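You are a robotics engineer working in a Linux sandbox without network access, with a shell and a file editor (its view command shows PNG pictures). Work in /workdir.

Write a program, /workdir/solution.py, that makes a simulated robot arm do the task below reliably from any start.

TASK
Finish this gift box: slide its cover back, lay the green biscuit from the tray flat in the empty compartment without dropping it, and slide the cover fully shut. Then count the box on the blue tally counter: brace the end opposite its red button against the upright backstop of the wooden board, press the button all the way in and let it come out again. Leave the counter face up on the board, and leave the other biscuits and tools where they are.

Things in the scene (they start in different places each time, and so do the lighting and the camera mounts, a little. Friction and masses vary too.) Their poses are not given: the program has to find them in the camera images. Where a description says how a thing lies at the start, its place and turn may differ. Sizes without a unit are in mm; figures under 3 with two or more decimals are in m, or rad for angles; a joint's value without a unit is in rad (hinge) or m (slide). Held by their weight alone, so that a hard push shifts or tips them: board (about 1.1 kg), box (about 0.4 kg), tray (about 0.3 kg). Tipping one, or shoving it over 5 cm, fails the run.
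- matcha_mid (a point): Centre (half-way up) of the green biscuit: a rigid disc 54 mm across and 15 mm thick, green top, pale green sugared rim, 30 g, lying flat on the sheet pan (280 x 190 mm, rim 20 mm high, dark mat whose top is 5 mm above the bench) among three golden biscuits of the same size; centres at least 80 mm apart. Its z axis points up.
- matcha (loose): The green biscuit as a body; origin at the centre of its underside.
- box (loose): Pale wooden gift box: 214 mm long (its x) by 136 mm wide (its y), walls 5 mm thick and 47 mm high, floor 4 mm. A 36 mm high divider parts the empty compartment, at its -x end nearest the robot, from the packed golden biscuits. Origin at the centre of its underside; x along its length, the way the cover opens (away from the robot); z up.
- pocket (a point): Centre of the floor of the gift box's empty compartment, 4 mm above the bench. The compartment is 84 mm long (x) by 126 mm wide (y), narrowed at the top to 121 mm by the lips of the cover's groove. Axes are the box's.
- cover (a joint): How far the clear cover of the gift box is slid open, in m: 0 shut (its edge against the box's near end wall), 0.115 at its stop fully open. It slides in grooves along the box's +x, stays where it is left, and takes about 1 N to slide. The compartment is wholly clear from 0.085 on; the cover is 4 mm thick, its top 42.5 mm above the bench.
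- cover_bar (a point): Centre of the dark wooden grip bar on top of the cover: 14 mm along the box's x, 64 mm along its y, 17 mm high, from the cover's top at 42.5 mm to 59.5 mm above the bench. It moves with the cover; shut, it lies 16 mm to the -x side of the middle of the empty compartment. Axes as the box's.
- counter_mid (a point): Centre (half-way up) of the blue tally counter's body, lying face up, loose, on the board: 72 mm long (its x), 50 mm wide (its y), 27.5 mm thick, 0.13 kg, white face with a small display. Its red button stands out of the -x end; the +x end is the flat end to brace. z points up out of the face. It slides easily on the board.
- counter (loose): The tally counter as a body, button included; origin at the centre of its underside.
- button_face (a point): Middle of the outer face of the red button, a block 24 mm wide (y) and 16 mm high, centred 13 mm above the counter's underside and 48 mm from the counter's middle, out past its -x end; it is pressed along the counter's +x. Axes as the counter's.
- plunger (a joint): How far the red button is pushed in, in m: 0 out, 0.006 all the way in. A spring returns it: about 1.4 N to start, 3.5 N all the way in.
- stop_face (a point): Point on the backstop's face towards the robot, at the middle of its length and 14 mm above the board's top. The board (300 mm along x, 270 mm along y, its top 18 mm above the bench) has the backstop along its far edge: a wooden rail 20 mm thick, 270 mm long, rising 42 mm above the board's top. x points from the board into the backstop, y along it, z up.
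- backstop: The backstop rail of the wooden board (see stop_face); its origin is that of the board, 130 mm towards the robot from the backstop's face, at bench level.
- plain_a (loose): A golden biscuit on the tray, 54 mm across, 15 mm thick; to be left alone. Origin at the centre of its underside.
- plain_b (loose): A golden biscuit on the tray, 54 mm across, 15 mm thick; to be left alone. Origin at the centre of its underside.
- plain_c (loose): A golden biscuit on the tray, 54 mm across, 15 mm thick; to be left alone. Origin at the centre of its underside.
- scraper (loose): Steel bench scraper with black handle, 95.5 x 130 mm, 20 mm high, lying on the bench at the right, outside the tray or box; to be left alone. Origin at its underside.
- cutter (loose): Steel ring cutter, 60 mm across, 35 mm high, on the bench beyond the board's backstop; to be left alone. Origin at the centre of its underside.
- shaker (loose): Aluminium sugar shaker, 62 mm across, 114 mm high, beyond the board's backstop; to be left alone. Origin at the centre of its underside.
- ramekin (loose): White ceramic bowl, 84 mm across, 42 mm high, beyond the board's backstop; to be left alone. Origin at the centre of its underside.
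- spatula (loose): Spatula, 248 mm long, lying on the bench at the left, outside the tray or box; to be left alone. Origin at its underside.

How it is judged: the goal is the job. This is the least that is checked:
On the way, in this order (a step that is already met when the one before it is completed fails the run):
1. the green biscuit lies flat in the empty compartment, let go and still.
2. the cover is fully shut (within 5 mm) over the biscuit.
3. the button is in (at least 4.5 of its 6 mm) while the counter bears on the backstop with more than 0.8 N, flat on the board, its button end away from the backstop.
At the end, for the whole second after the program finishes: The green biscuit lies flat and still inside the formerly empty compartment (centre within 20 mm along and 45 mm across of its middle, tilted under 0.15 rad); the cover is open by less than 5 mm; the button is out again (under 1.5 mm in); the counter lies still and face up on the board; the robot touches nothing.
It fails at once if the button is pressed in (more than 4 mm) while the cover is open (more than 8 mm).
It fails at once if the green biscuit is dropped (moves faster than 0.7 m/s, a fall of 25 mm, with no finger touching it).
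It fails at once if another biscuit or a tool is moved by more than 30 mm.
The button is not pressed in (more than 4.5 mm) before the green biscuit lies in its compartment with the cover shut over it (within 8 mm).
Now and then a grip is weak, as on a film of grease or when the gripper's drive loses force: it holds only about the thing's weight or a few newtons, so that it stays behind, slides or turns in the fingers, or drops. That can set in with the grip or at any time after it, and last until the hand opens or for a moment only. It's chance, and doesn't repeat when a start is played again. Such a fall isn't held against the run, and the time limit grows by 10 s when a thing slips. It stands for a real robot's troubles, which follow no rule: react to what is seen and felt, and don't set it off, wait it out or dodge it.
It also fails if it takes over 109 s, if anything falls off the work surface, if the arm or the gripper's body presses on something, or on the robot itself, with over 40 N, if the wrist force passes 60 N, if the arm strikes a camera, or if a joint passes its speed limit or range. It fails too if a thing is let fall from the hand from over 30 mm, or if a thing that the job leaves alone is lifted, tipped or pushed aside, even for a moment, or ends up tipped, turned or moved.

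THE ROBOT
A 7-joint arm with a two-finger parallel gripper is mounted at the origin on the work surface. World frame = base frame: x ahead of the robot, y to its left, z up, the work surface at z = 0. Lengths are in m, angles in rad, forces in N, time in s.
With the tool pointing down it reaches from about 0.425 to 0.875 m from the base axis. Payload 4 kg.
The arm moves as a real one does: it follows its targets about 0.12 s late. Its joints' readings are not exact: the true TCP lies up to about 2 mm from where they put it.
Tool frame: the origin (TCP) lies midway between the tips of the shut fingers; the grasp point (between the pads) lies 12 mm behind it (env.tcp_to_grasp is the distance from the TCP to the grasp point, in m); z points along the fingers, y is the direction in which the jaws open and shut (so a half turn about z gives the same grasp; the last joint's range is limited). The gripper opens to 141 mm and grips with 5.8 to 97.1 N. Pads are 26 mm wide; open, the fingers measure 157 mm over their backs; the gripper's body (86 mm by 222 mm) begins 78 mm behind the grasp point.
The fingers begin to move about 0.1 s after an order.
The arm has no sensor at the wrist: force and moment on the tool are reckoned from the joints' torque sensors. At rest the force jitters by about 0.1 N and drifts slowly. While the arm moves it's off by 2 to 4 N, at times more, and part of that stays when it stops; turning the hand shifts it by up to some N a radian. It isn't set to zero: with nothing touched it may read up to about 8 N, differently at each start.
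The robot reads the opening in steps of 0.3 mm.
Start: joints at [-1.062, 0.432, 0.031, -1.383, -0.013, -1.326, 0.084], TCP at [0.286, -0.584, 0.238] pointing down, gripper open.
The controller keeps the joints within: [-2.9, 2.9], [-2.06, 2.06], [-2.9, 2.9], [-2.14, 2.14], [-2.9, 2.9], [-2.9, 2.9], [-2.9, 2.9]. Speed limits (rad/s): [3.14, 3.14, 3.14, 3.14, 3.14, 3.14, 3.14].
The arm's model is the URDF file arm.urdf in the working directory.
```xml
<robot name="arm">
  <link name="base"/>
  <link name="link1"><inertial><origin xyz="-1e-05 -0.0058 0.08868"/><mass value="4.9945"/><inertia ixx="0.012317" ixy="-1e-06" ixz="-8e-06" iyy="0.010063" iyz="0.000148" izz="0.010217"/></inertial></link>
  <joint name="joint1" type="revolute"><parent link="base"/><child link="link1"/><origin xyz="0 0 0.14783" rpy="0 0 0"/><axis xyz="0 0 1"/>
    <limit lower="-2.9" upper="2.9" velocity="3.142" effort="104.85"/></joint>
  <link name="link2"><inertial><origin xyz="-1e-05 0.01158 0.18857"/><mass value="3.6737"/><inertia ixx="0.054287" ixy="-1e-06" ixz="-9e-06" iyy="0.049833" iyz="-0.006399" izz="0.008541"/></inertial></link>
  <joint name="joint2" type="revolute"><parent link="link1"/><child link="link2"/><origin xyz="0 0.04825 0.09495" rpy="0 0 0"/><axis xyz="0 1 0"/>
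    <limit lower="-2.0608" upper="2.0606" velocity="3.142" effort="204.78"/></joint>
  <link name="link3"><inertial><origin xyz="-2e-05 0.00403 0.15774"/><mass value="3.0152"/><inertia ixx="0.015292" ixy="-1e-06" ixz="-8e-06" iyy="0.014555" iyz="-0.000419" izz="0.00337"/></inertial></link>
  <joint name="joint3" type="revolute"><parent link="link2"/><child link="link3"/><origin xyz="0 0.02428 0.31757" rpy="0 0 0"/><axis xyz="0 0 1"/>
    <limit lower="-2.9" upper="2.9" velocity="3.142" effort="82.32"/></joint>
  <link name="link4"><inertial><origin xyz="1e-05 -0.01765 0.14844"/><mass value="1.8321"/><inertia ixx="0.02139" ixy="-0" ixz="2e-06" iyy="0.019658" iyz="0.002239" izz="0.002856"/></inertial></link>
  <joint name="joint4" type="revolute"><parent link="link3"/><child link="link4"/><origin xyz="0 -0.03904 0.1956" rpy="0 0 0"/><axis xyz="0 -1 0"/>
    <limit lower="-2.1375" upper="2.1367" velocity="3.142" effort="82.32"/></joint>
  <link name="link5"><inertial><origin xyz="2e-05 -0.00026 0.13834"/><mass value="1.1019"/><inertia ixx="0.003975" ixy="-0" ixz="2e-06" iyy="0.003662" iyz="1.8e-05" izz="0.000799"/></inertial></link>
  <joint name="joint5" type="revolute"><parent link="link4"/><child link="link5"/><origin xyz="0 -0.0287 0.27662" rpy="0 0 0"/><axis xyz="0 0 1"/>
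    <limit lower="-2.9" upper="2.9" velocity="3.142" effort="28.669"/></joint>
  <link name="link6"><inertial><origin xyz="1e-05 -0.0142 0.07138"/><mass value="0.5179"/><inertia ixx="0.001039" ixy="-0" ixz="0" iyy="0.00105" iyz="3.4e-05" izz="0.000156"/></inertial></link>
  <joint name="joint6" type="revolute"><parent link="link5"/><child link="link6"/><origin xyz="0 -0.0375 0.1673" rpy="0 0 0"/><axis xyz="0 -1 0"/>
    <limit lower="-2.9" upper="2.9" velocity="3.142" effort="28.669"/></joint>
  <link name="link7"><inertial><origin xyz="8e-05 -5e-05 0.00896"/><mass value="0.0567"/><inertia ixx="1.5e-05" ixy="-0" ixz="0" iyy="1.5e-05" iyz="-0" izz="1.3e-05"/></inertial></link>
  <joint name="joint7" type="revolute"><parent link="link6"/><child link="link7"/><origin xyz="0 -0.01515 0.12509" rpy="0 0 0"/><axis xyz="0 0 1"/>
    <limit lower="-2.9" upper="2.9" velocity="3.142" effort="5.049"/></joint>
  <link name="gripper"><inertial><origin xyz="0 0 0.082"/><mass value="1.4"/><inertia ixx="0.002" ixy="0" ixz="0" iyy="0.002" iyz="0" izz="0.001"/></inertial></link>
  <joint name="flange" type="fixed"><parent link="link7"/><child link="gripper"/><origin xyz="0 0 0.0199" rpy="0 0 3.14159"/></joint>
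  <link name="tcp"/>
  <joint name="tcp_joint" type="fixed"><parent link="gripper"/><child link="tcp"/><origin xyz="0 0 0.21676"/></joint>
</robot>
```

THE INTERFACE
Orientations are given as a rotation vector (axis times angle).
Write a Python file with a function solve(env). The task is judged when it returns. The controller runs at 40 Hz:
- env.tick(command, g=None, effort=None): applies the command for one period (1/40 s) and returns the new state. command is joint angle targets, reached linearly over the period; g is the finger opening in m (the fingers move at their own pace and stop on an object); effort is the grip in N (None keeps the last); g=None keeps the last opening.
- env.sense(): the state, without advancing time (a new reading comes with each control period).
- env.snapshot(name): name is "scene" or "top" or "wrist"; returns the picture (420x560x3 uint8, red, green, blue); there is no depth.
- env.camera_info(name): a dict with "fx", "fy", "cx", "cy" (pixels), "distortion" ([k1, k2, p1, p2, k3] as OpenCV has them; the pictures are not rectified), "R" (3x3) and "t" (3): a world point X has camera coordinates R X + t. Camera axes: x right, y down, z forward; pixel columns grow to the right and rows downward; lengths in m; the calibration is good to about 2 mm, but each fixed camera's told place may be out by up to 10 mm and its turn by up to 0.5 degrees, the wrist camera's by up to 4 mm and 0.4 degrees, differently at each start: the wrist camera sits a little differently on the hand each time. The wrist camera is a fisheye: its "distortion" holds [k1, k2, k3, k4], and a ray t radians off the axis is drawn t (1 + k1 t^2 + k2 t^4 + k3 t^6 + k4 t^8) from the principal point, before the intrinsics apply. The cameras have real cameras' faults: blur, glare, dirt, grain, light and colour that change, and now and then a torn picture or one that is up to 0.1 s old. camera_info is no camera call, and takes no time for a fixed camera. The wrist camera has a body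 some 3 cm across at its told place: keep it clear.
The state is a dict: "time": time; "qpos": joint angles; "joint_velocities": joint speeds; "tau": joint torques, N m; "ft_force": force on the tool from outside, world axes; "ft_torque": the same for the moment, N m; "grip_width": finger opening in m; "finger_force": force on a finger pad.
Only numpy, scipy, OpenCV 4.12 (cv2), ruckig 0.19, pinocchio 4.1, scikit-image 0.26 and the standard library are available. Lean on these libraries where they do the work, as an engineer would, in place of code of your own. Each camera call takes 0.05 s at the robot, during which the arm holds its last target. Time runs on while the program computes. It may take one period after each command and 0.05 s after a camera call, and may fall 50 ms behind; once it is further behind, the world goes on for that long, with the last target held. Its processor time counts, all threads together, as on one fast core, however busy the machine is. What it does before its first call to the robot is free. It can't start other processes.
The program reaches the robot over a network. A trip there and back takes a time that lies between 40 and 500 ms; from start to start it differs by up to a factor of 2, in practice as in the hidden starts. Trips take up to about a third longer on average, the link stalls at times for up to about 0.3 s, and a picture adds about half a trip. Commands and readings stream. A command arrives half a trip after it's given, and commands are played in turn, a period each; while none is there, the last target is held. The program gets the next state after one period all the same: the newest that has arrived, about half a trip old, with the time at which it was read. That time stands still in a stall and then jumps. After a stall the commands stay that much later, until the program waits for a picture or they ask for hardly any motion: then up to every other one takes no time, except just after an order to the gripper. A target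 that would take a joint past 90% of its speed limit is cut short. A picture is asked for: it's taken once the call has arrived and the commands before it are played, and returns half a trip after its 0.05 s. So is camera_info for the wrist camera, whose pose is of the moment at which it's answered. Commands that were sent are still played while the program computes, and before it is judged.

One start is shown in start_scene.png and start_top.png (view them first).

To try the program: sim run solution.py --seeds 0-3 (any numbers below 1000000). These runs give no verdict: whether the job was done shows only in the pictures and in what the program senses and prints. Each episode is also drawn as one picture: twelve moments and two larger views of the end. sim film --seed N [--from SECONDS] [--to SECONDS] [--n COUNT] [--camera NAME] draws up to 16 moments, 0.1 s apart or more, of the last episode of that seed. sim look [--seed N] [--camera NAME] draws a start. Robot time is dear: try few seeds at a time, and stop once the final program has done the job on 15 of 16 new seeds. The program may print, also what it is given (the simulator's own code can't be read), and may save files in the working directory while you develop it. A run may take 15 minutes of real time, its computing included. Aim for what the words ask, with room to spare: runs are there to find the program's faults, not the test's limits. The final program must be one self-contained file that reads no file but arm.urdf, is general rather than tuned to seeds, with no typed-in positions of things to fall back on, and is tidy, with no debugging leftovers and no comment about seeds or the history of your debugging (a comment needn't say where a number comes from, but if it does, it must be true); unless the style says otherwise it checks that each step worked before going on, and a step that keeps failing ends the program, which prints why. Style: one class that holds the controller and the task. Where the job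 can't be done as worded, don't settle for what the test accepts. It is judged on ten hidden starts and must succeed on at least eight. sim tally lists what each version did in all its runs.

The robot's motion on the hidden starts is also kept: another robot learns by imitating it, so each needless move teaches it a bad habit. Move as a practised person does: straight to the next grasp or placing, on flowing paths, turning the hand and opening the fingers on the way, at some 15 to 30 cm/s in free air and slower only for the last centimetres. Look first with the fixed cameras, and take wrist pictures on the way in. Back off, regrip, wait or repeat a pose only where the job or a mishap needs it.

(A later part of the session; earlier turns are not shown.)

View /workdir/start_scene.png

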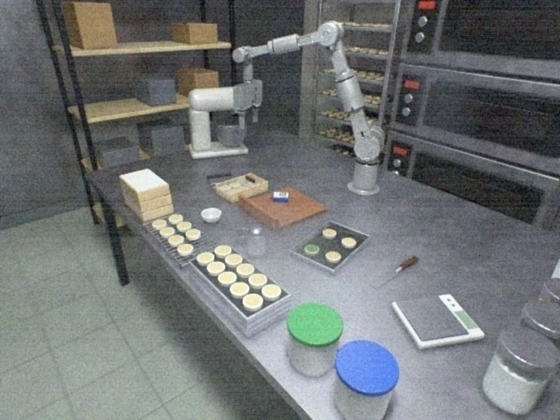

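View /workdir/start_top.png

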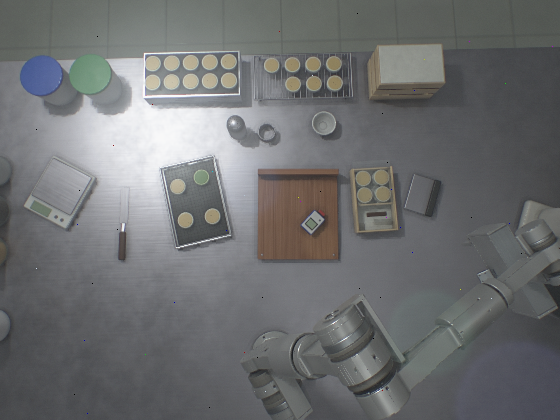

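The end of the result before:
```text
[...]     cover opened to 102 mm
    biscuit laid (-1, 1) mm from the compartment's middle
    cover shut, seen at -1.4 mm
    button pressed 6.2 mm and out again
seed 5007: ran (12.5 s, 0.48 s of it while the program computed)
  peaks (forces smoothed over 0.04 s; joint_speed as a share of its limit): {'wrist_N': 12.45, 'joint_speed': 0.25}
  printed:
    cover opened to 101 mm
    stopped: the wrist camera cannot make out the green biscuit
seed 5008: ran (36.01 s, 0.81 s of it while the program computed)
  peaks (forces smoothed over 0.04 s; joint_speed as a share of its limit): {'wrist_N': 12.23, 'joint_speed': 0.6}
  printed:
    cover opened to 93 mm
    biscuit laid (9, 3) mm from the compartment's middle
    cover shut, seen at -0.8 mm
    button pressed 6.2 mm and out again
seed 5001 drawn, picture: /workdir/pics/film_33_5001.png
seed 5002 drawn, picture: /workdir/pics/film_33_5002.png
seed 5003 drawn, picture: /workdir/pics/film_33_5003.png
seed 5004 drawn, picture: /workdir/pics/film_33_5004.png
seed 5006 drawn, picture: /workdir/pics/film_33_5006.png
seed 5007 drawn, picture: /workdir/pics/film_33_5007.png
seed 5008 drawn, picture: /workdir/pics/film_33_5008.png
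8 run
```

```bash
cd /workdir; cat > cut.py <<'E'

def _run(s):
    s.survey(); s.open_cover(); s.pack_biscuit()
Dev.run=_run
E
cat solution.py wrap.py cut.py > dev.py; sim run dev.py --seeds 5003,5005,5007,5008 | cut -c1-190 | tee o.txt; K=$(grep key o.txt | awk '{print $2}'); python - $K <<'E'
import pickle,sys,cv2,numpy as np
ims=[]
for k in sys.argv[1:]:
    D=pickle.load(open(f'data/r_{k}.pkl','rb')); ims.append(cv2.resize(D['shots'][0]['img'],None,fx=1.7,fy=1.7))
cv2.imwrite('m0.png',np.vstack([np.hstack(ims[:2]),np.hstack(ims[2:])])[...,::-1])
E
python show.py $K
```

View /workdir/m0.png

View /workdir/m.png

```text
seed 5003: ran (28.16 s, 0.68 s of it while the program computed)
  peaks (forces smoothed over 0.04 s; joint_speed as a share of its limit): {'wrist_N': 12.28, 'joint_speed': 0.31}
  printed:
    0.1 survey
    0.5 open_cover
      2.9 see_box True [0.82, 0.83, 0.85, 0.67, 0.44] (array([ 0.5078, -0.4389, -0.0635]), 0.0406)
      grip False 0.057275999999999994 0.0
    the cover may not have followed; looking from above
      5.8 see_box True [0.83, 0.86, 0.7, 0.38] (array([ 0.5083, -0.4381, -0.0618]), 0.0453)
      grip False 0.057275999999999994 0.0
    the cover may not have followed; looking from above
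      8.5 see_box True [0.84, 0.85, 0.71, 0.41] (array([ 0.5082, -0.438 , -0.0625]), 0.0389)
      grip False 0.057275999999999994 0.0
    the cover may not have followed; looking from above
      11.2 see_box True [0.86, 0.87, 0.77, 0.47] (array([ 0.508 , -0.438 , -0.0619]), 0.0208)
      grip True 0.06372599999999999 6.004872992634773
      14.8 see_box True [0.63, 0.84, 0.49, 0.5] (array([ 0.5085, -0.4351, -0.0757]), 0.0933)
      calib 0.0199
    15.1 pack_biscuit
      19.5 see_biscuit True [0.97, 0.97, 0.96] (array([0.4725, 0.3947, 0.    ]), array([-0.0987,  0.8266]))
      grip True 0.053663999999999996 14.098680764436722
      26.7 see_box True [0.78, 0.84, 0.89, 1.0] (array([ 0.5077, -0.4391, -0.0813]), 0.085)
      26.7 see_biscuit True [0.9, 0.9, 1.0] (array([ 0.4491, -0.4329, -0.0757]), array([-0.0589,  0.0015]))
    DONE
    key 1840
seed 5005: ran (3.91 s, 1.47 s of it while the program computed)
  peaks (forces smoothed over 0.04 s; joint_speed as a share of its limit): {'wrist_N': 0.01, 'joint_speed': 0.0}
  printed:
    0.1 survey
    STOPPED the top camera cannot find the tray
    key 1100
seed 5007: ran (12.44 s, 0.47 s of it while the program computed)
  peaks (forces smoothed over 0.04 s; joint_speed as a share of its limit): {'wrist_N': 12.32, 'joint_speed': 0.25}
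  printed:
    0.1 survey
    0.4 open_cover
      3.0 see_box True [0.92, 0.56, 0.74, 0.8, 0.56] (array([ 0.5792, -0.3764, -0.1718]), 0.0243)
      grip True 0.064242 0.3793217707425356
      6.5 see_box True [0.48, 0.78, 0.64, 1.0] (array([ 0.5819, -0.3727, -0.1628]), 0.1014)
      calib 0.0218
    6.7 pack_biscuit
      10.6 see_biscuit False [0.11, 0.11] (array([0.526, 0.34 , 0.   ]), array([-0.1707,  0.6981]))
      10.8 see_biscuit False [0.09, 0.09] (array([0.526, 0.34 , 0.   ]), array([-0.1707,  0.6981]))
      11.1 see_biscuit False [0.1, 0.1] (array([0.526, 0.34 , 0.   ]), array([-0.1707,  0.6981]))
    STOPPED the wrist camera cannot make out the green biscuit
    key 3767
seed 5008: ran (19.22 s, 0.53 s of it while the program computed)
  peaks (forces smoothed over 0.04 s; joint_speed as a share of its limit): {'wrist_N': 12.35, 'joint_speed': 0.33}
  printed:
    0.1 survey
    0.3 open_cover
      2.5 see_box True [0.83, 0.87, 0.92, 0.87, 0.56] (array([ 0.4195, -0.4109, -0.1016]), 0.0254)
      grip True 0.06372599999999999 5.995978116989136
      6.1 see_box True [0.65, 0.85, 0.51, 1.0] (array([ 0.42  , -0.408 , -0.1057]), 0.0928)
      calib 0.0194
    6.3 pack_biscuit
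      10.6 see_biscuit True [0.94, 0.94, 0.92] (array([0.4994, 0.4359, 0.    ]), array([-0.01  ,  0.8491]))
      grip True 0.053663999999999996 14.005172699689865
      17.8 see_box True [0.83, 0.87, 0.87, 1.0] (array([ 0.4192, -0.4113, -0.1098]), 0.0946)
      17.8 see_biscuit True [0.83, 0.83, 1.0] (array([ 0.3596, -0.4027, -0.1057]), array([-0.0602,  0.0021]))
    DONE
    key 0571
seed 5003 drawn, picture: /workdir/pics/film_37_5003.png
seed 5007 drawn, picture: /workdir/pics/film_37_5007.png
seed 5008 drawn, picture: /workdir/pics/film_37_5008.png
4 run
```

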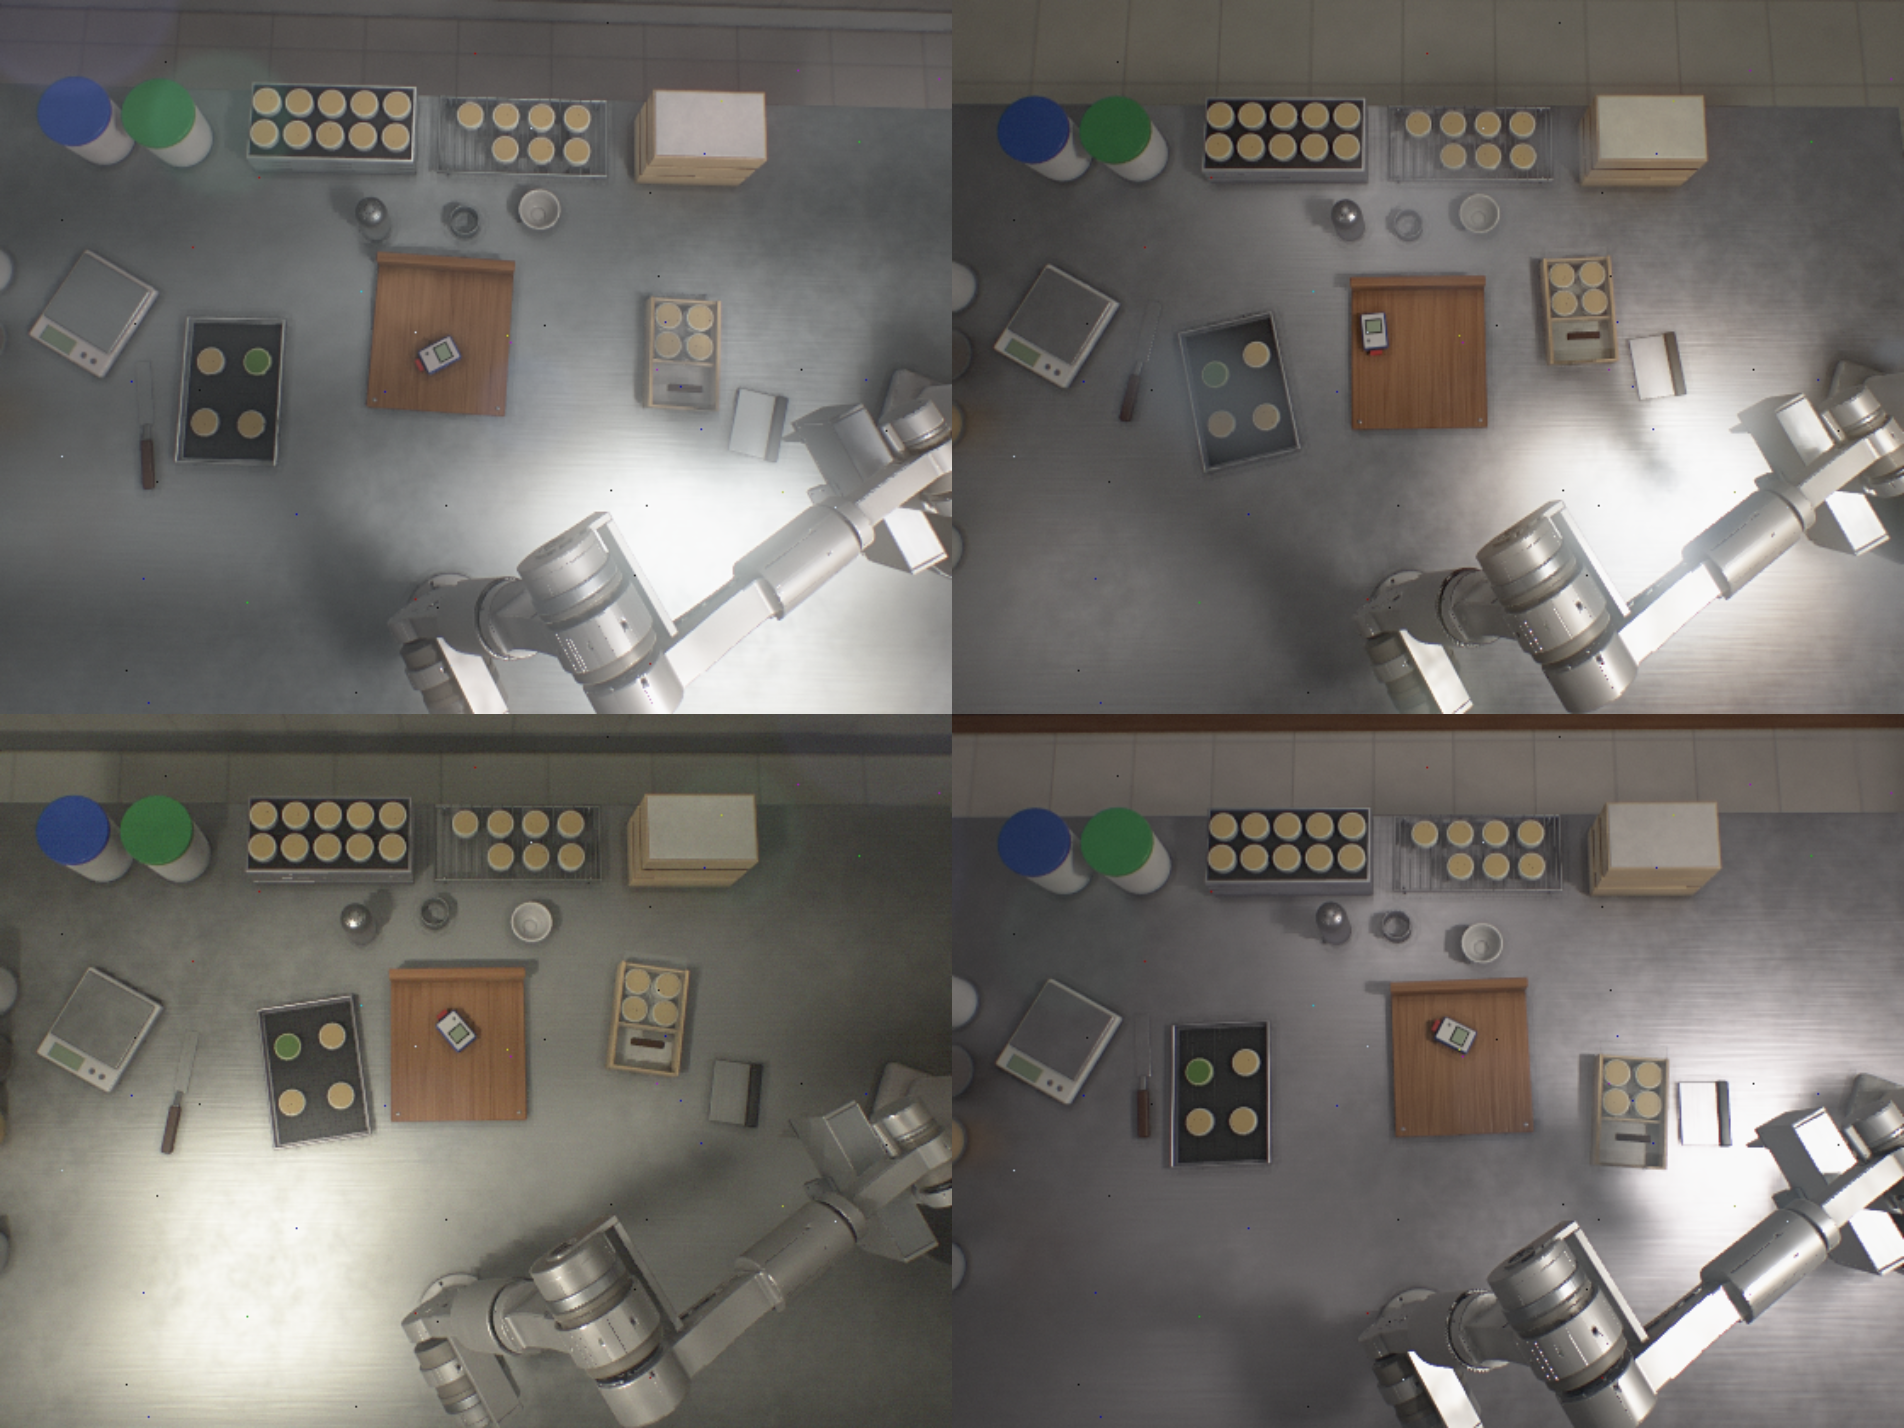

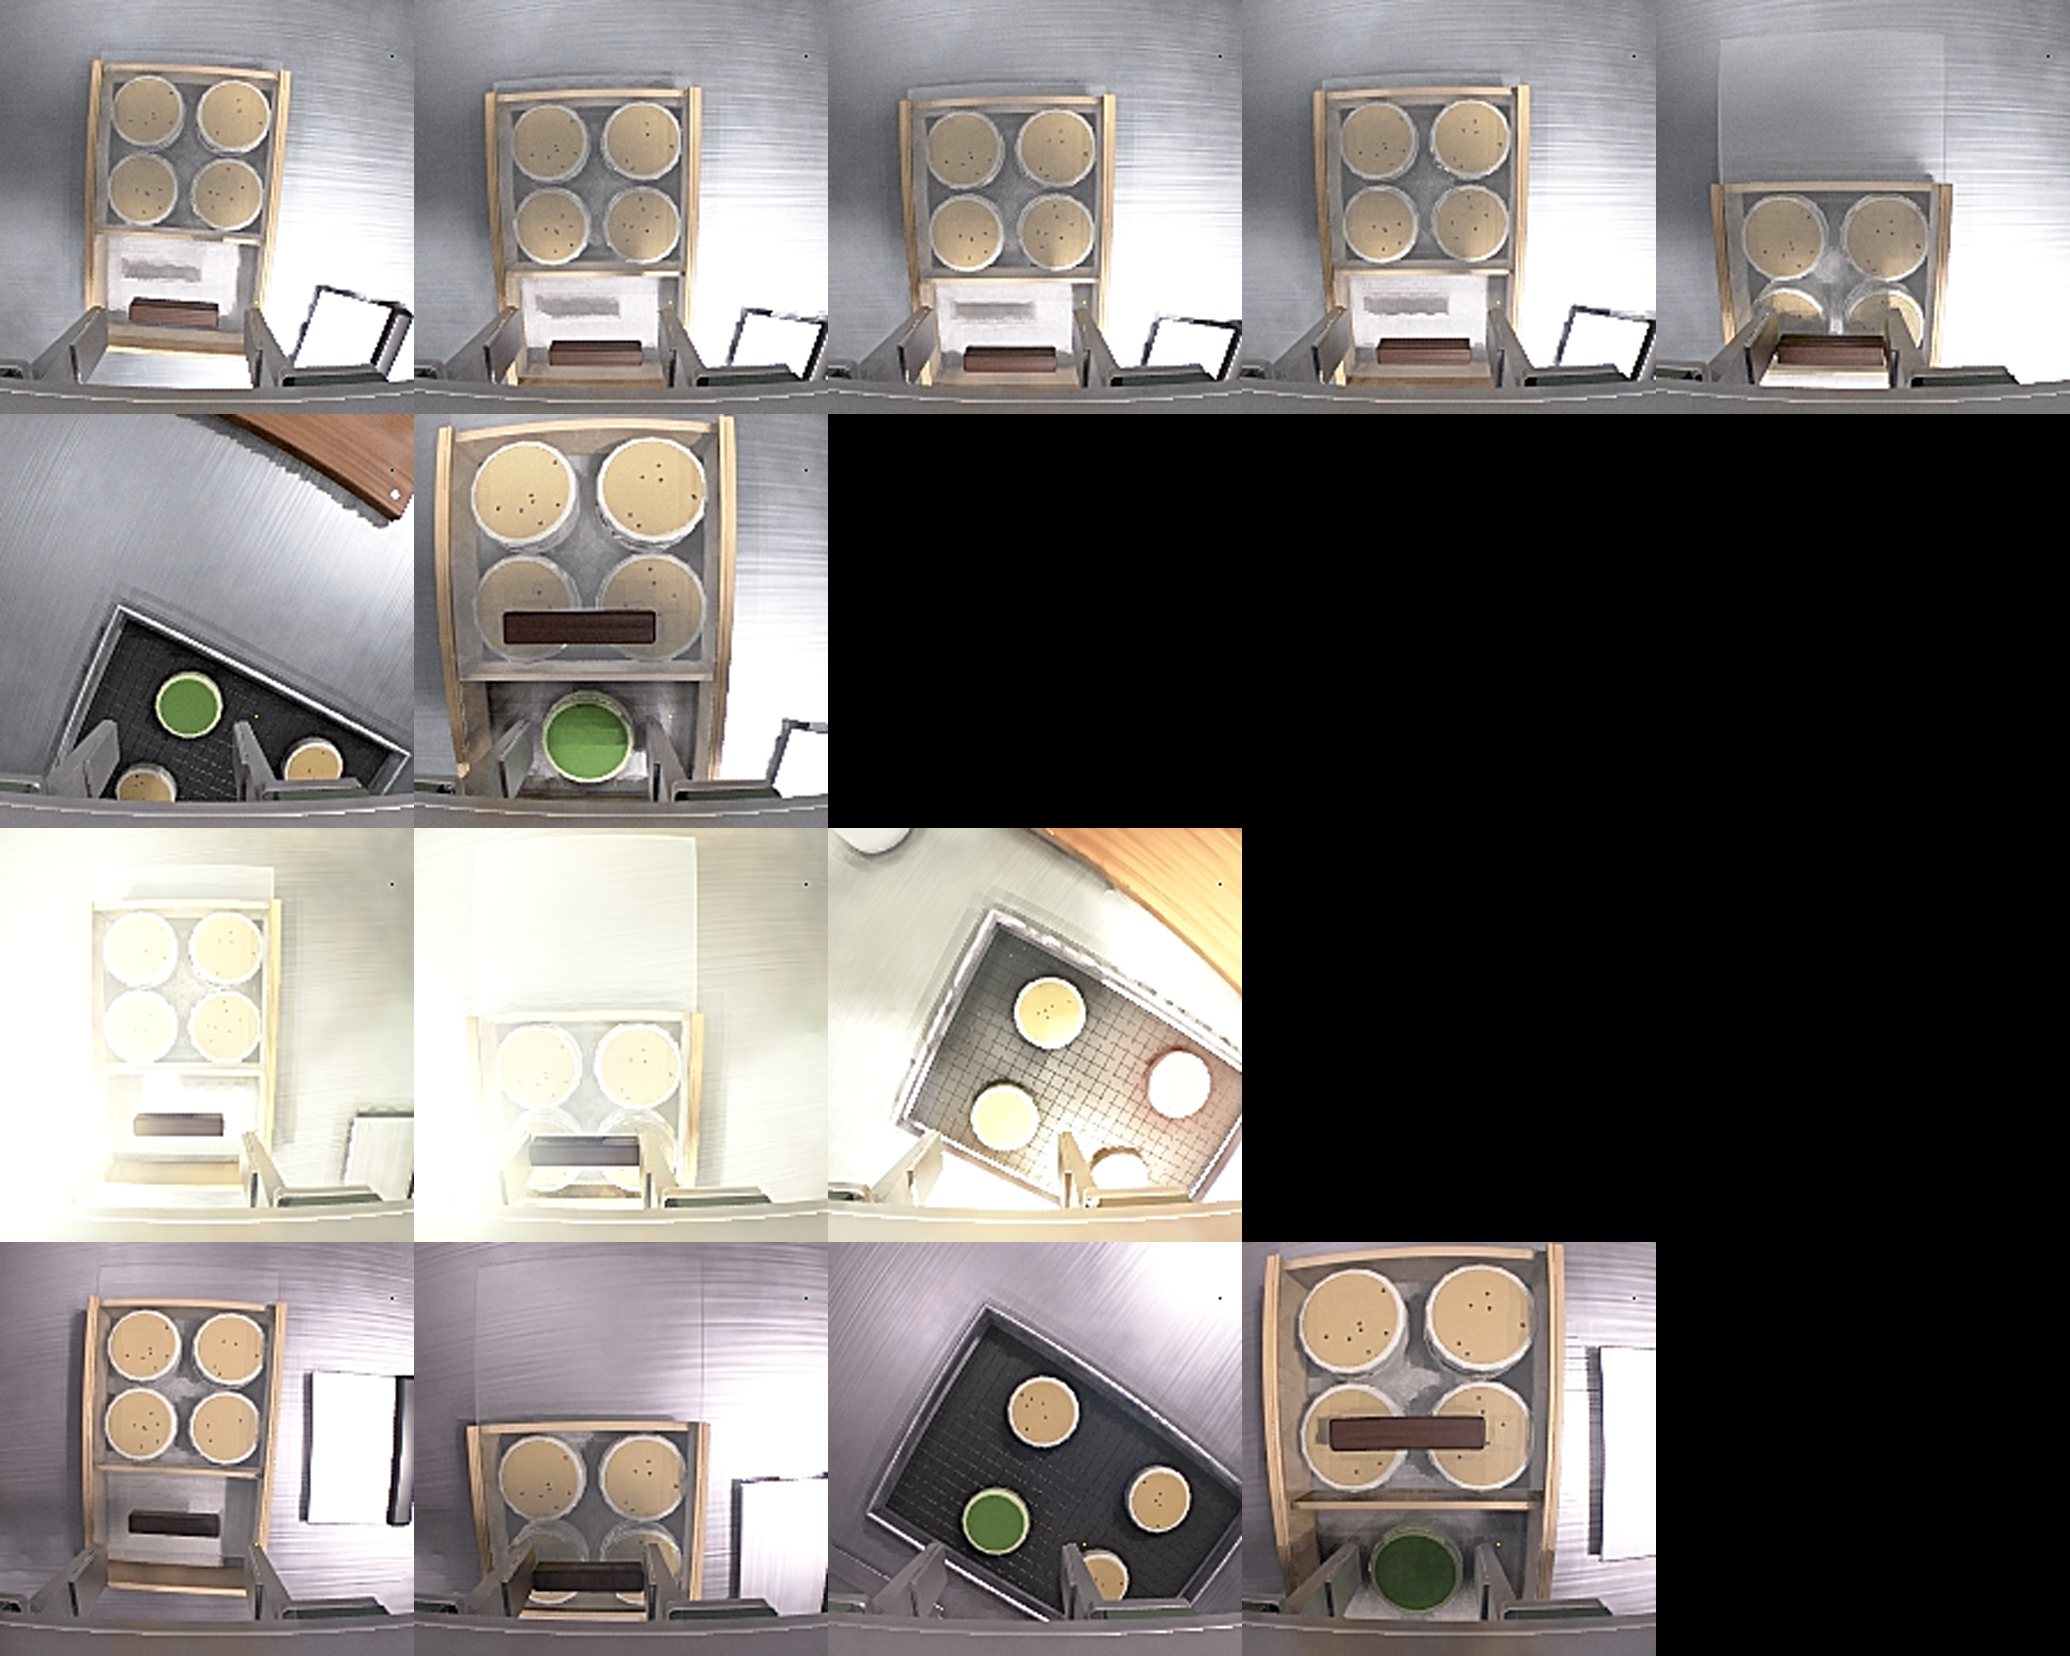

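```bash
cd /workdir; cp solution.py v1.py; python - <<'E'
from ed import Ed
e=Ed()
e.rep("def disc_edges(centre, radius, z):","def disc_edges(centre, radius, foot, top):")
e.rep("np.full((len(angles), 2), z)])","np.tile([foot, top], (len(angles), 1))])")
e.rep("0.0265, 0.034)","0.0265, 0.034, 0.034)")
e.rep("BAR_EDGES = ","TRAY_EDGES = np.vstack([rect_edges(np.subtract(TRAY_HALF, inset), TRAY_RIM, TRAY_RIM) for inset in (0, 0.005)])\nBAR_EDGES = ")
e.rep("""self.search(
                view, self.biscuit, (0.12, 0.12), 0.012, dark, lambda p: in_rect(p, (0.134, 0.089)),
                (0.155, 0.110), 0.004, np.radians(np.arange(-45, 46, 3)))""","""self.search_outline(
                view, self.biscuit, (0.11, 0.09), TRAY_EDGES, any_colour, 0.003, np.radians(np.arange(-44, 45, 2)))""")
e.between("    def see_biscuit(","    def see_counter",'''    def see_biscuit(self, view, reach):
        """Refine the green biscuit's position; its height follows from what it lies on.

        A strong light bleaches its colour; then it is the disc nearest to where it should be.
        """
        greenness, biscuit = self.search(view, self.biscuit, (reach, reach), self.support(self.biscuit[:2]) + BISCUIT_H,
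                                         green, biscuit_pattern, (0.034, 0.034), 0.002)
        if greenness < 0.62:
            biscuit = self.biscuit
        span = 0.028 if greenness < 0.62 else 0.010
        foot = self.support(biscuit[:2])
        top = foot + BISCUIT_H
        edges = np.vstack([disc_edges((0, 0), BISCUIT_TOP_R, top, top), disc_edges((0, 0), BISCUIT_R, foot, top)])
        score, biscuit = self.search_outline(view, biscuit, (span, span), edges, any_colour, 0.001, (0.0,))
        if greenness < 0.62 and score < 0.6:
            return False
        self.biscuit = biscuit
        return True

''')
e.between("    def find_bar(","    def see_box",'''    def find_bar(self, view, box):
        """How far the cover is open: (score, opening). Contrast counts, to tell the bar from its shadow."""
        score, bar = self.search(view, shifted(box, BAR_SHUT_X + COVER_STOP / 2), (COVER_STOP / 2 + 0.004, 0.004),
                                 0.052, dark, lambda p: in_rect(p, (0.008, 0.032)), (0.018, 0.040), 0.002, floor=25)
        if view.fisheye:
            bar = self.fit(view, bar, BAR_EDGES, dark, (0.004, 0.0025, 0.002))[1]
        return score, to_local(box, bar[:2])[0] - BAR_SHUT_X

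''')
e.rep("bar_score < 0.4","bar_score < 0.1")
e.rep("half, step, turns=(0.0,)):","half, step, turns=(0.0,), floor=3):")
e.rep('within reach of a pose: (correlation, pose)."""','within reach of a pose: (correlation, pose).\n\n        A match with less contrast than floor is marked down.\n        """')
e.rep(", 0) + 9\n",", 0) + floor ** 2\n")
e.save()
E
cat > stress.py <<'E'
from off import *
import sys,collections
e=Env(); r=GiftBoxRobot(e); log=[]; rng=np.random.default_rng(0)
def hook(n):
    f=getattr(r,n)
    def g(*a,**k):
        o=f(*a,**k); log.append(o); return o
    setattr(r,n,g)
for n in('fit','search','search_outline'): hook(n)
def aug(im,m):
    f=im.astype(float); med=np.median(f[100:240,180:380])
    f={'raw':lambda:f,'x240':lambda:f*max(240/med,1),'x300':lambda:f*max(300/med,1) if med<200 else f,'haze':lambda:f*.45+110+rng.normal(0,2,f.shape),'dark':lambda:f*min(45/med,1)+rng.normal(0,5,f.shape)}[m]()
    return np.clip(f,0,255).astype(np.uint8)
stat=collections.defaultdict(list); ims=[]
for k in [p[7:11] for p in sorted(glob.glob('data/r_*'))]:
    D=pickle.load(open(f'data/r_{k}.pkl','rb')); last=None
    e.img=D['shots'][0]['img']; r.top_camera=D['top']; r.survey()
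    for s in D['shots']:
        ph=s['phase']
        if s['name']!='wrist' or (last is not None and np.allclose(last,s['hand']) and ph!='press_button'): continue
        last=s['hand']; low=s['hand'][2]<.06
        if low and ph in('brace_counter','press_button'): continue
        kinds={'open_cover':['box'],'shut_cover':['box'],'pack_biscuit':['biscuit']+['box']*int(low),'brace_counter':['counter'],'press_button':['button_out']}[ph]
        for kind in kinds:
          for m in('raw','x240','x300','haze','dark'):
            for n,v in s['pre'].items(): setattr(r,n,v.copy())
            r.mount=s['mount']; e.img=aug(s['img'],m); e.st=s['st']; v=r.wrist_view(0); log.clear()
            ok=getattr(r,'see_'+kind)(v,.03)
            x=np.r_[r.box[:2],r.opening] if kind=='box' else r.biscuit[:2] if kind=='biscuit' else np.r_[r.counter[:2],r.board[:2]]
            if m=='raw':
                x0=x.copy()
                if kind=='biscuit' or (kind=='box' and s['hand'][2]>.04):
                    c=r.project(v,np.array([[*(r.biscuit[:2] if kind=='biscuit' else to_world(r.box,(BAR_SHUT_X+r.opening,0))),.03]]))[0].astype(int)-(32,28)
                    im=cv2.resize(e.img[c[1]:c[1]+56,c[0]:c[0]+64],None,fx=3.2,fy=3.2,interpolation=cv2.INTER_CUBIC)
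                    if kind=='box': draw(im,r,v,shifted(r.box,BAR_SHUT_X+r.opening),BAR_EDGES,3.2,c,(255,0,255))
                    else: z=r.support(r.biscuit[:2])+.015; draw(im,r,v,r.biscuit,disc_edges((0,0),.0237,z,z),3.2,c,(255,0,255))
                    ims.append((kind,im))
            err=np.abs(x-x0).max()*1000; stat[kind,m].append((ok,err))
            if not ok or err>3: print(k,ph[:5],low,kind,m,ok,round(err,1),[round(l[0],2) for l in log])
for k,v in stat.items(): v=np.array(v); print(k,len(v),'fail',int((v[:,0]==0).sum()),'maxerr',v[v[:,0]>0,1].max().round(1))
ims=[i for k,i in sorted(ims,key=lambda a:a[0])]
while len(ims)%10: ims.append(ims[0]*0)
cv2.imwrite('m.png',np.vstack([np.hstack(ims[i:i+10]) for i in range(0,len(ims),10)])[...,::-1])
E
python stress.py
cat > t6.py <<'E'
from off import *
import v1
e=Env(); r=GiftBoxRobot(e); o=v1.GiftBoxRobot(e); sc=[]
f=r.search_outline
def g(*a):
    x=f(*a); sc.append(x[0]); return x
r.search_outline=g
for s in range(120):
    e.img=cv2.imread(f'tops/{s}.png')[...,::-1].copy(); t=time.process_time(); r.survey(); t=time.process_time()-t; o.survey()
    d=r.tray-o.tray
    if np.abs(d[:2]).max()>.006 or abs(d[2])>.04 or abs(r.opening-o.opening)>.005 or r.opening>.035: print(s,d,round(sc[-2],2),r.opening,o.opening)
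print(np.sort(sc[::2])[:6],np.sort(sc[1::2])[:6],t)
E
python t6.py
```

View /workdir/m.png

```text
0571 open_ False box x240 True 4.4 [0.75, 0.79, 0.69, 0.81]
0571 open_ True box x240 True 3.9 [0.64, 0.73, 0.34, 1.0]
0571 pack_ True biscuit dark False 1.1 [0.33, 0.29]
0571 pack_ True box x240 True 3.3 [0.66, 0.82, 0.55, 0.91]
0571 pack_ True box x300 True 5.0 [0.56, 0.75, 0.49, 0.91]
0976 open_ False box dark False 4.0 [0.32, 0.77, 0.37, 0.75]
0976 open_ True box haze False 93.0 [0.35, 0.8, 0.2, 0.62]
0976 open_ True box dark False 93.0 [0.15, 0.78, 0.33, 0.75]
0976 pack_ False biscuit dark False 2.0 [0.58, 0.47]
0976 pack_ True biscuit dark False 1.0 [0.54, 0.43]
0976 pack_ True box dark False 1.3 [0.39, 0.88, 0.43, 1.0]
0976 shut_ True box dark False 111.2 [0.35, 0.75, 0.39, 0.52]
0976 brace False counter x300 True 4.0 [0.74, 0.72, 0.58, 0.65]
0976 press False button_out x300 True 4.0 [0.72, 0.73, 0.64, 0.71, 1.0]
1169 open_ True box x300 False 87.0 [0.38, 0.72, 0.33, 1.0]
1169 pack_ False biscuit dark True 3.0 [0.68, 0.64]
1169 pack_ True biscuit dark False 6.0 [0.58, 0.45]
1169 pack_ True box x300 True 7.8 [0.44, 0.61, 0.25, 1.0]
1169 brace False counter x300 True 3.6 [0.69, 0.76, 0.6, 0.95]
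1169 press False button_out x300 True 3.2 [0.69, 0.81, 0.63, 0.98, 1.0]
1569 open_ False box x240 True 4.0 [0.72, 0.57, 0.49, 0.79]
1569 open_ False box x300 True 7.3 [0.62, 0.75, 0.46, 0.68]
1569 open_ True box x300 True 7.0 [0.48, 0.73, 0.47, 0.52]
1569 pack_ False biscuit raw False 0.0 [0.05, 0.08]
1569 pack_ False biscuit x240 False 0.0 [0.08, 0.18]
1569 pack_ False biscuit x300 False 0.0 [0.07, 0.21]
1569 pack_ False biscuit haze False 0.0 [0.02, 0.04]
1569 pack_ False biscuit dark False 0.0 [0.14, 0.06]
1569 pack_ False biscuit dark False 8.0 [0.4, 0.58]
1569 pack_ True biscuit x300 False 1.0 [0.05, 0.52]
1569 pack_ True biscuit haze False 1.0 [0.53, 0.43]
1569 pack_ True biscuit dark False 1.0 [0.4, 0.4]
1569 shut_ True box x240 True 4.5 [0.71, 0.79, 0.52, 0.74]
1569 shut_ True box x300 True 4.8 [0.61, 0.79, 0.45, 1.0]
1569 brace False counter x300 False 3.0 [0.96, 0.86, 0.75, 0.6]
1840 open_ False box x300 True 7.8 [0.57, 0.67, 0.51, 0.0]
1840 open_ False box x240 True 7.1 [0.74, 0.74, 0.61, 0.12]
1840 open_ False box x300 True 7.1 [0.59, 0.65, 0.56, 0.07]
1840 open_ True box dark False 73.3 [0.36, 0.82, 0.3, 0.58]
2543 open_ False box x300 False 7.3 [0.19, 0.39, 0.37, 0.75]
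2543 open_ True box x300 False 83.7 [0.23, 0.39, 0.36, 1.0]
2543 open_ True box dark False 83.7 [0.37, 0.82, 0.32, 0.6]
2543 pack_ False biscuit x300 False 13.0 [0.03, 0.36]
2543 pack_ False biscuit dark False 13.0 [0.49, 0.45]
2543 pack_ True biscuit dark False 1.0 [0.5, 0.47]
2543 pack_ True box x300 False 2.1 [0.25, 0.53, 0.39, 1.0]
2543 shut_ True box x300 False 104.0 [0.27, 0.49, 0.34, 0.96]
2543 brace False counter x240 False 14.5 [0.73, 0.69, 0.47, 0.99]
2543 brace False counter x300 False 14.5 [0.44, 0.53, 0.2, 0.32]
2543 brace False counter x300 False 2.3 [0.42, 0.48, 0.46, 0.99]
2543 press False button_out x300 False 0.7 [0.43, 0.54, 0.42, 0.99]
2654 open_ False box x240 True 4.3 [0.72, 0.74, 0.6, 0.59]
2654 open_ True box x300 True 6.7 [0.41, 0.73, 0.44, 0.88]
2654 pack_ False biscuit haze True 3.0 [0.86, 0.77]
2654 pack_ True biscuit dark False 2.0 [0.62, 0.56]
2654 shut_ True box x300 True 3.0 [0.5, 0.69, 0.48, 1.0]
3767 open_ False box haze False 5.2 [0.32, 0.79, 0.21, 0.56]
3767 open_ False box dark False 5.2 [0.09, 0.73, 0.32, 0.59]
3767 open_ True box haze False 77.0 [0.24, 0.78, 0.18, 1.0]
3767 open_ True box dark False 77.0 [0.11, 0.7, 0.29, 0.71]
3767 pack_ False biscuit haze False 6.0 [0.36, 0.57]
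3767 pack_ False biscuit dark False 6.0 [0.15, 0.36]
4036 open_ False box x240 True 3.9 [0.68, 0.65, 0.24, 0.94]
4036 open_ False box x300 True 4.6 [0.42, 0.64, 0.17, 0.9]
4036 open_ False box haze True 4.0 [0.65, 0.79, 0.18, 0.97]
4036 open_ False box dark True 4.0 [0.51, 0.8, 0.36, 1.0]
4036 open_ True box x300 False 98.3 [0.3, 0.6, 0.42, 0.54]
4036 pack_ False biscuit x300 True 3.0 [0.94, 0.85]
4036 pack_ True box x300 False 1.7 [0.39, 0.7, 0.63, 1.0]
6250 open_ True box x300 False 88.1 [0.24, 0.34, 0.36, 0.65]
6250 open_ True box dark False 88.1 [0.39, 0.77, 0.35, 0.57]
6250 pack_ True biscuit x300 False 2.2 [0.33, 0.59]
6250 pack_ True biscuit dark False 2.2 [0.51, 0.55]
6800 open_ True box x300 False 82.5 [0.32, 0.71, 0.47, 1.0]
6800 pack_ False biscuit x240 True 3.0 [0.13, 0.72]
6800 pack_ True box x300 False 2.0 [0.34, 0.55, 0.64, 1.0]
6800 brace False counter x300 False 9.8 [0.85, 0.78, 0.44, 0.97]
6800 brace False counter x300 False 3.0 [0.71, 0.87, 0.54, 1.0]
8374 pack_ False biscuit x300 True 3.0 [0.67, 0.87]
9195 open_ False box x300 False 6.6 [0.14, 0.42, 0.15, 0.62]
9195 open_ False box dark False 6.6 [0.36, 0.84, 0.32, 0.94]
9195 open_ True box x300 False 89.6 [0.2, 0.42, 0.2, 0.9]
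9195 open_ True box haze False 89.6 [0.34, 0.75, 0.14, 0.48]
9195 open_ True box dark False 89.6 [0.18, 0.71, 0.26, 0.52]
9195 pack_ True biscuit dark False 0.0 [0.52, 0.52]
9195 pack_ True box x300 False 1.0 [0.29, 0.56, 0.29, 1.0]
9195 pack_ True box dark False 1.0 [0.37, 0.81, 0.35, 1.0]
9195 shut_ True box x300 False 109.8 [0.29, 0.55, 0.18, 1.0]
9195 shut_ True box dark False 109.8 [0.35, 0.74, 0.24, 1.0]
9656 open_ True box x300 False 101.1 [0.29, 0.59, 0.22, 0.91]
9656 open_ True box haze False 101.1 [0.37, 0.83, 0.14, 0.48]
9656 open_ True box dark False 101.1 [0.27, 0.81, 0.28, 0.5]
9656 pack_ True biscuit dark False 1.0 [0.42, 0.48]
9656 shut_ True box x300 True 3.2 [0.45, 0.64, 0.53, 1.0]
9656 brace False counter x300 False 8.7 [0.62, 0.77, 0.49, 1.0]
('box', 'raw') 55 fail 0 maxerr 0.0
('box', 'x240') 55 fail 0 maxerr 7.1
('box', 'x300') 55 fail 15 maxerr 7.8
('box', 'haze') 55 fail 5 maxerr 4.0
('box', 'dark') 55 fail 14 maxerr 4.0
('biscuit', 'raw') 33 fail 1 maxerr 0.0
('biscuit', 'x240') 33 fail 1 maxerr 3.0
('biscuit', 'x300') 33 fail 4 maxerr 3.0
('biscuit', 'haze') 33 fail 3 maxerr 3.0
('biscuit', 'dark') 33 fail 14 maxerr 3.0
('counter', 'raw') 28 fail 0 maxerr 0.0
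('counter', 'x240') 28 fail 1 maxerr 2.5
('counter', 'x300') 28 fail 6 maxerr 4.0
('counter', 'haze') 28 fail 0 maxerr 1.5
('counter', 'dark') 28 fail 0 maxerr 1.9
('button_out', 'raw') 11 fail 0 maxerr 0.0
('button_out', 'x240') 11 fail 0 maxerr 2.5
('button_out', 'x300') 11 fail 1 maxerr 4.0
('button_out', 'haze') 11 fail 0 maxerr 1.4
('button_out', 'dark') 11 fail 0 maxerr 1.3
0 [ 0.002  -0.006  -0.0175] 0.73 0.01750000000000001 0.01750000000000001
5 [-0.01    0.      0.0175] 0.78 0.011500000000000038 0.011500000000000038
6 [-0.008   0.005  -0.0175] 0.6 0.015500000000000042 0.01350000000000004
8 [0.     0.007  0.0175] 0.74 0.001500000000000029 0.001500000000000043
9 [ 0.005  -0.006   0.0175] 0.74 0.005500000000000033 0.005500000000000033
14 [-0.009  -0.004   0.0349] 0.71 0.007499999999999993 0.007499999999999993
17 [-0.007  -0.004  -0.0175] 0.79 0.02149999999999999 0.02149999999999999
20 [0.007  0.011  0.0175] 0.74 0.021500000000000026 0.021500000000000026
21 [-0.007 -0.004  0.   ] 0.66 0.015500000000000055 0.015500000000000055
22 [ 0.     -0.01    0.0349] 0.7 0.025499999999999988 0.025499999999999988
24 [-0.007  -0.003  -0.0175] 0.77 0.02550000000000001 0.02550000000000001
26 [ 0.011 -0.002  0.   ] 0.73 0.02150000000000002 0.02150000000000002
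27 [-0.006   0.005   0.0175] 0.73 0.025500000000000023 0.025500000000000023
30 [-0.006  -0.002   0.0349] 0.79 0.0075000000000000205 0.005500000000000019
34 [-0.007   0.004   0.0175] 0.84 0.01150000000000001 0.011499999999999982
35 [-0.001  0.01   0.   ] 0.73 0.005500000000000019 0.003500000000000003
38 [-0.006  0.005  0.   ] 0.67 0.0034999999999999892 0.0034999999999999892
43 [ 0.007  -0.001  -0.0175] 0.72 0.005500000000000033 0.005500000000000033
46 [ 0.006 -0.001  0.   ] 0.64 0.0215 0.0215
48 [-0.01  -0.004  0.   ] 0.84 0.025500000000000023 0.025500000000000023
50 [0.007 0.    0.   ] 0.61 0.021500000000000012 0.021500000000000012
52 [0.003  0.006  0.0349] 0.77 0.013500000000000081 0.013500000000000081
53 [-0.001  -0.028  -0.0175] 0.8 0.023500000000000035 0.02149999999999999
54 [ 0.011  -0.001   0.0175] 0.78 0.0035000000000000447 0.0035000000000000447
55 [0.012 0.002 0.   ] 0.69 0.019500000000000045 0.019500000000000045
57 [ 0.005  -0.007  -0.0175] 0.78 0.021500000000000005 0.021500000000000005
60 [-0.008  0.003  0.   ] 0.79 0.003500000000000017 0.003500000000000017
62 [0.006  0.002  0.0175] 0.73 0.005499999999999991 0.005499999999999991
65 [ 0.004   0.007  -0.0175] 0.82 0.02750000000000003 0.02750000000000003
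68 [-0.007  -0.002   0.0175] 0.79 0.02349999999999998 0.02349999999999998
70 [ 0.004  -0.009  -0.0175] 0.66 0.0034999999999999754 0.0034999999999999754
74 [ 0.    -0.013  0.   ] 0.78 0.0175 0.017500000000000016
76 [ 0.006   0.     -0.0175] 0.69 0.011499999999999982 0.011499999999999982
80 [-0.009  -0.003  -0.0349] 0.66 0.009500000000000008 0.009500000000000008
82 [0.03   0.005  0.0175] 0.77 0.0175 0.0175
83 [ 0.009  -0.005   0.0349] 0.68 0.025499999999999953 0.025499999999999953
91 [-0.006  -0.006  -0.0175] 0.83 0.01550000000000002 0.015500000000000042
92 [-0.001  -0.001   0.0524] 0.89 -0.0004999999999999727 -0.0004999999999999727
99 [ 0.004  -0.007   0.0175] 0.76 0.0034999999999999892 0.0034999999999999892
105 [ 0.008  -0.004  -0.0175] 0.75 0.017499999999999988 0.017499999999999988
106 [-0.007 -0.001  0.   ] 0.76 0.025499999999999967 0.025499999999999967
107 [ 0.002   0.007  -0.0349] 0.75 0.009500000000000022 0.009500000000000022
110 [ 0.004  -0.021   0.0175] 0.8 0.00950000000000005 0.00950000000000005
111 [ 0.008 -0.002  0.   ] 0.78 0.005500000000000019 0.005500000000000019
113 [ 0.007   0.002  -0.0175] 0.7 0.029500000000000054 0.029500000000000054
119 [ 0.001   0.01   -0.0349] 0.71 0.027499999999999955 0.027499999999999955
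[0.6009 0.6115 0.6317 0.6377 0.6479 0.6556] [0.5211 0.5865 0.5966 0.598  0.6032 0.6055] 0.37194113199998924
```

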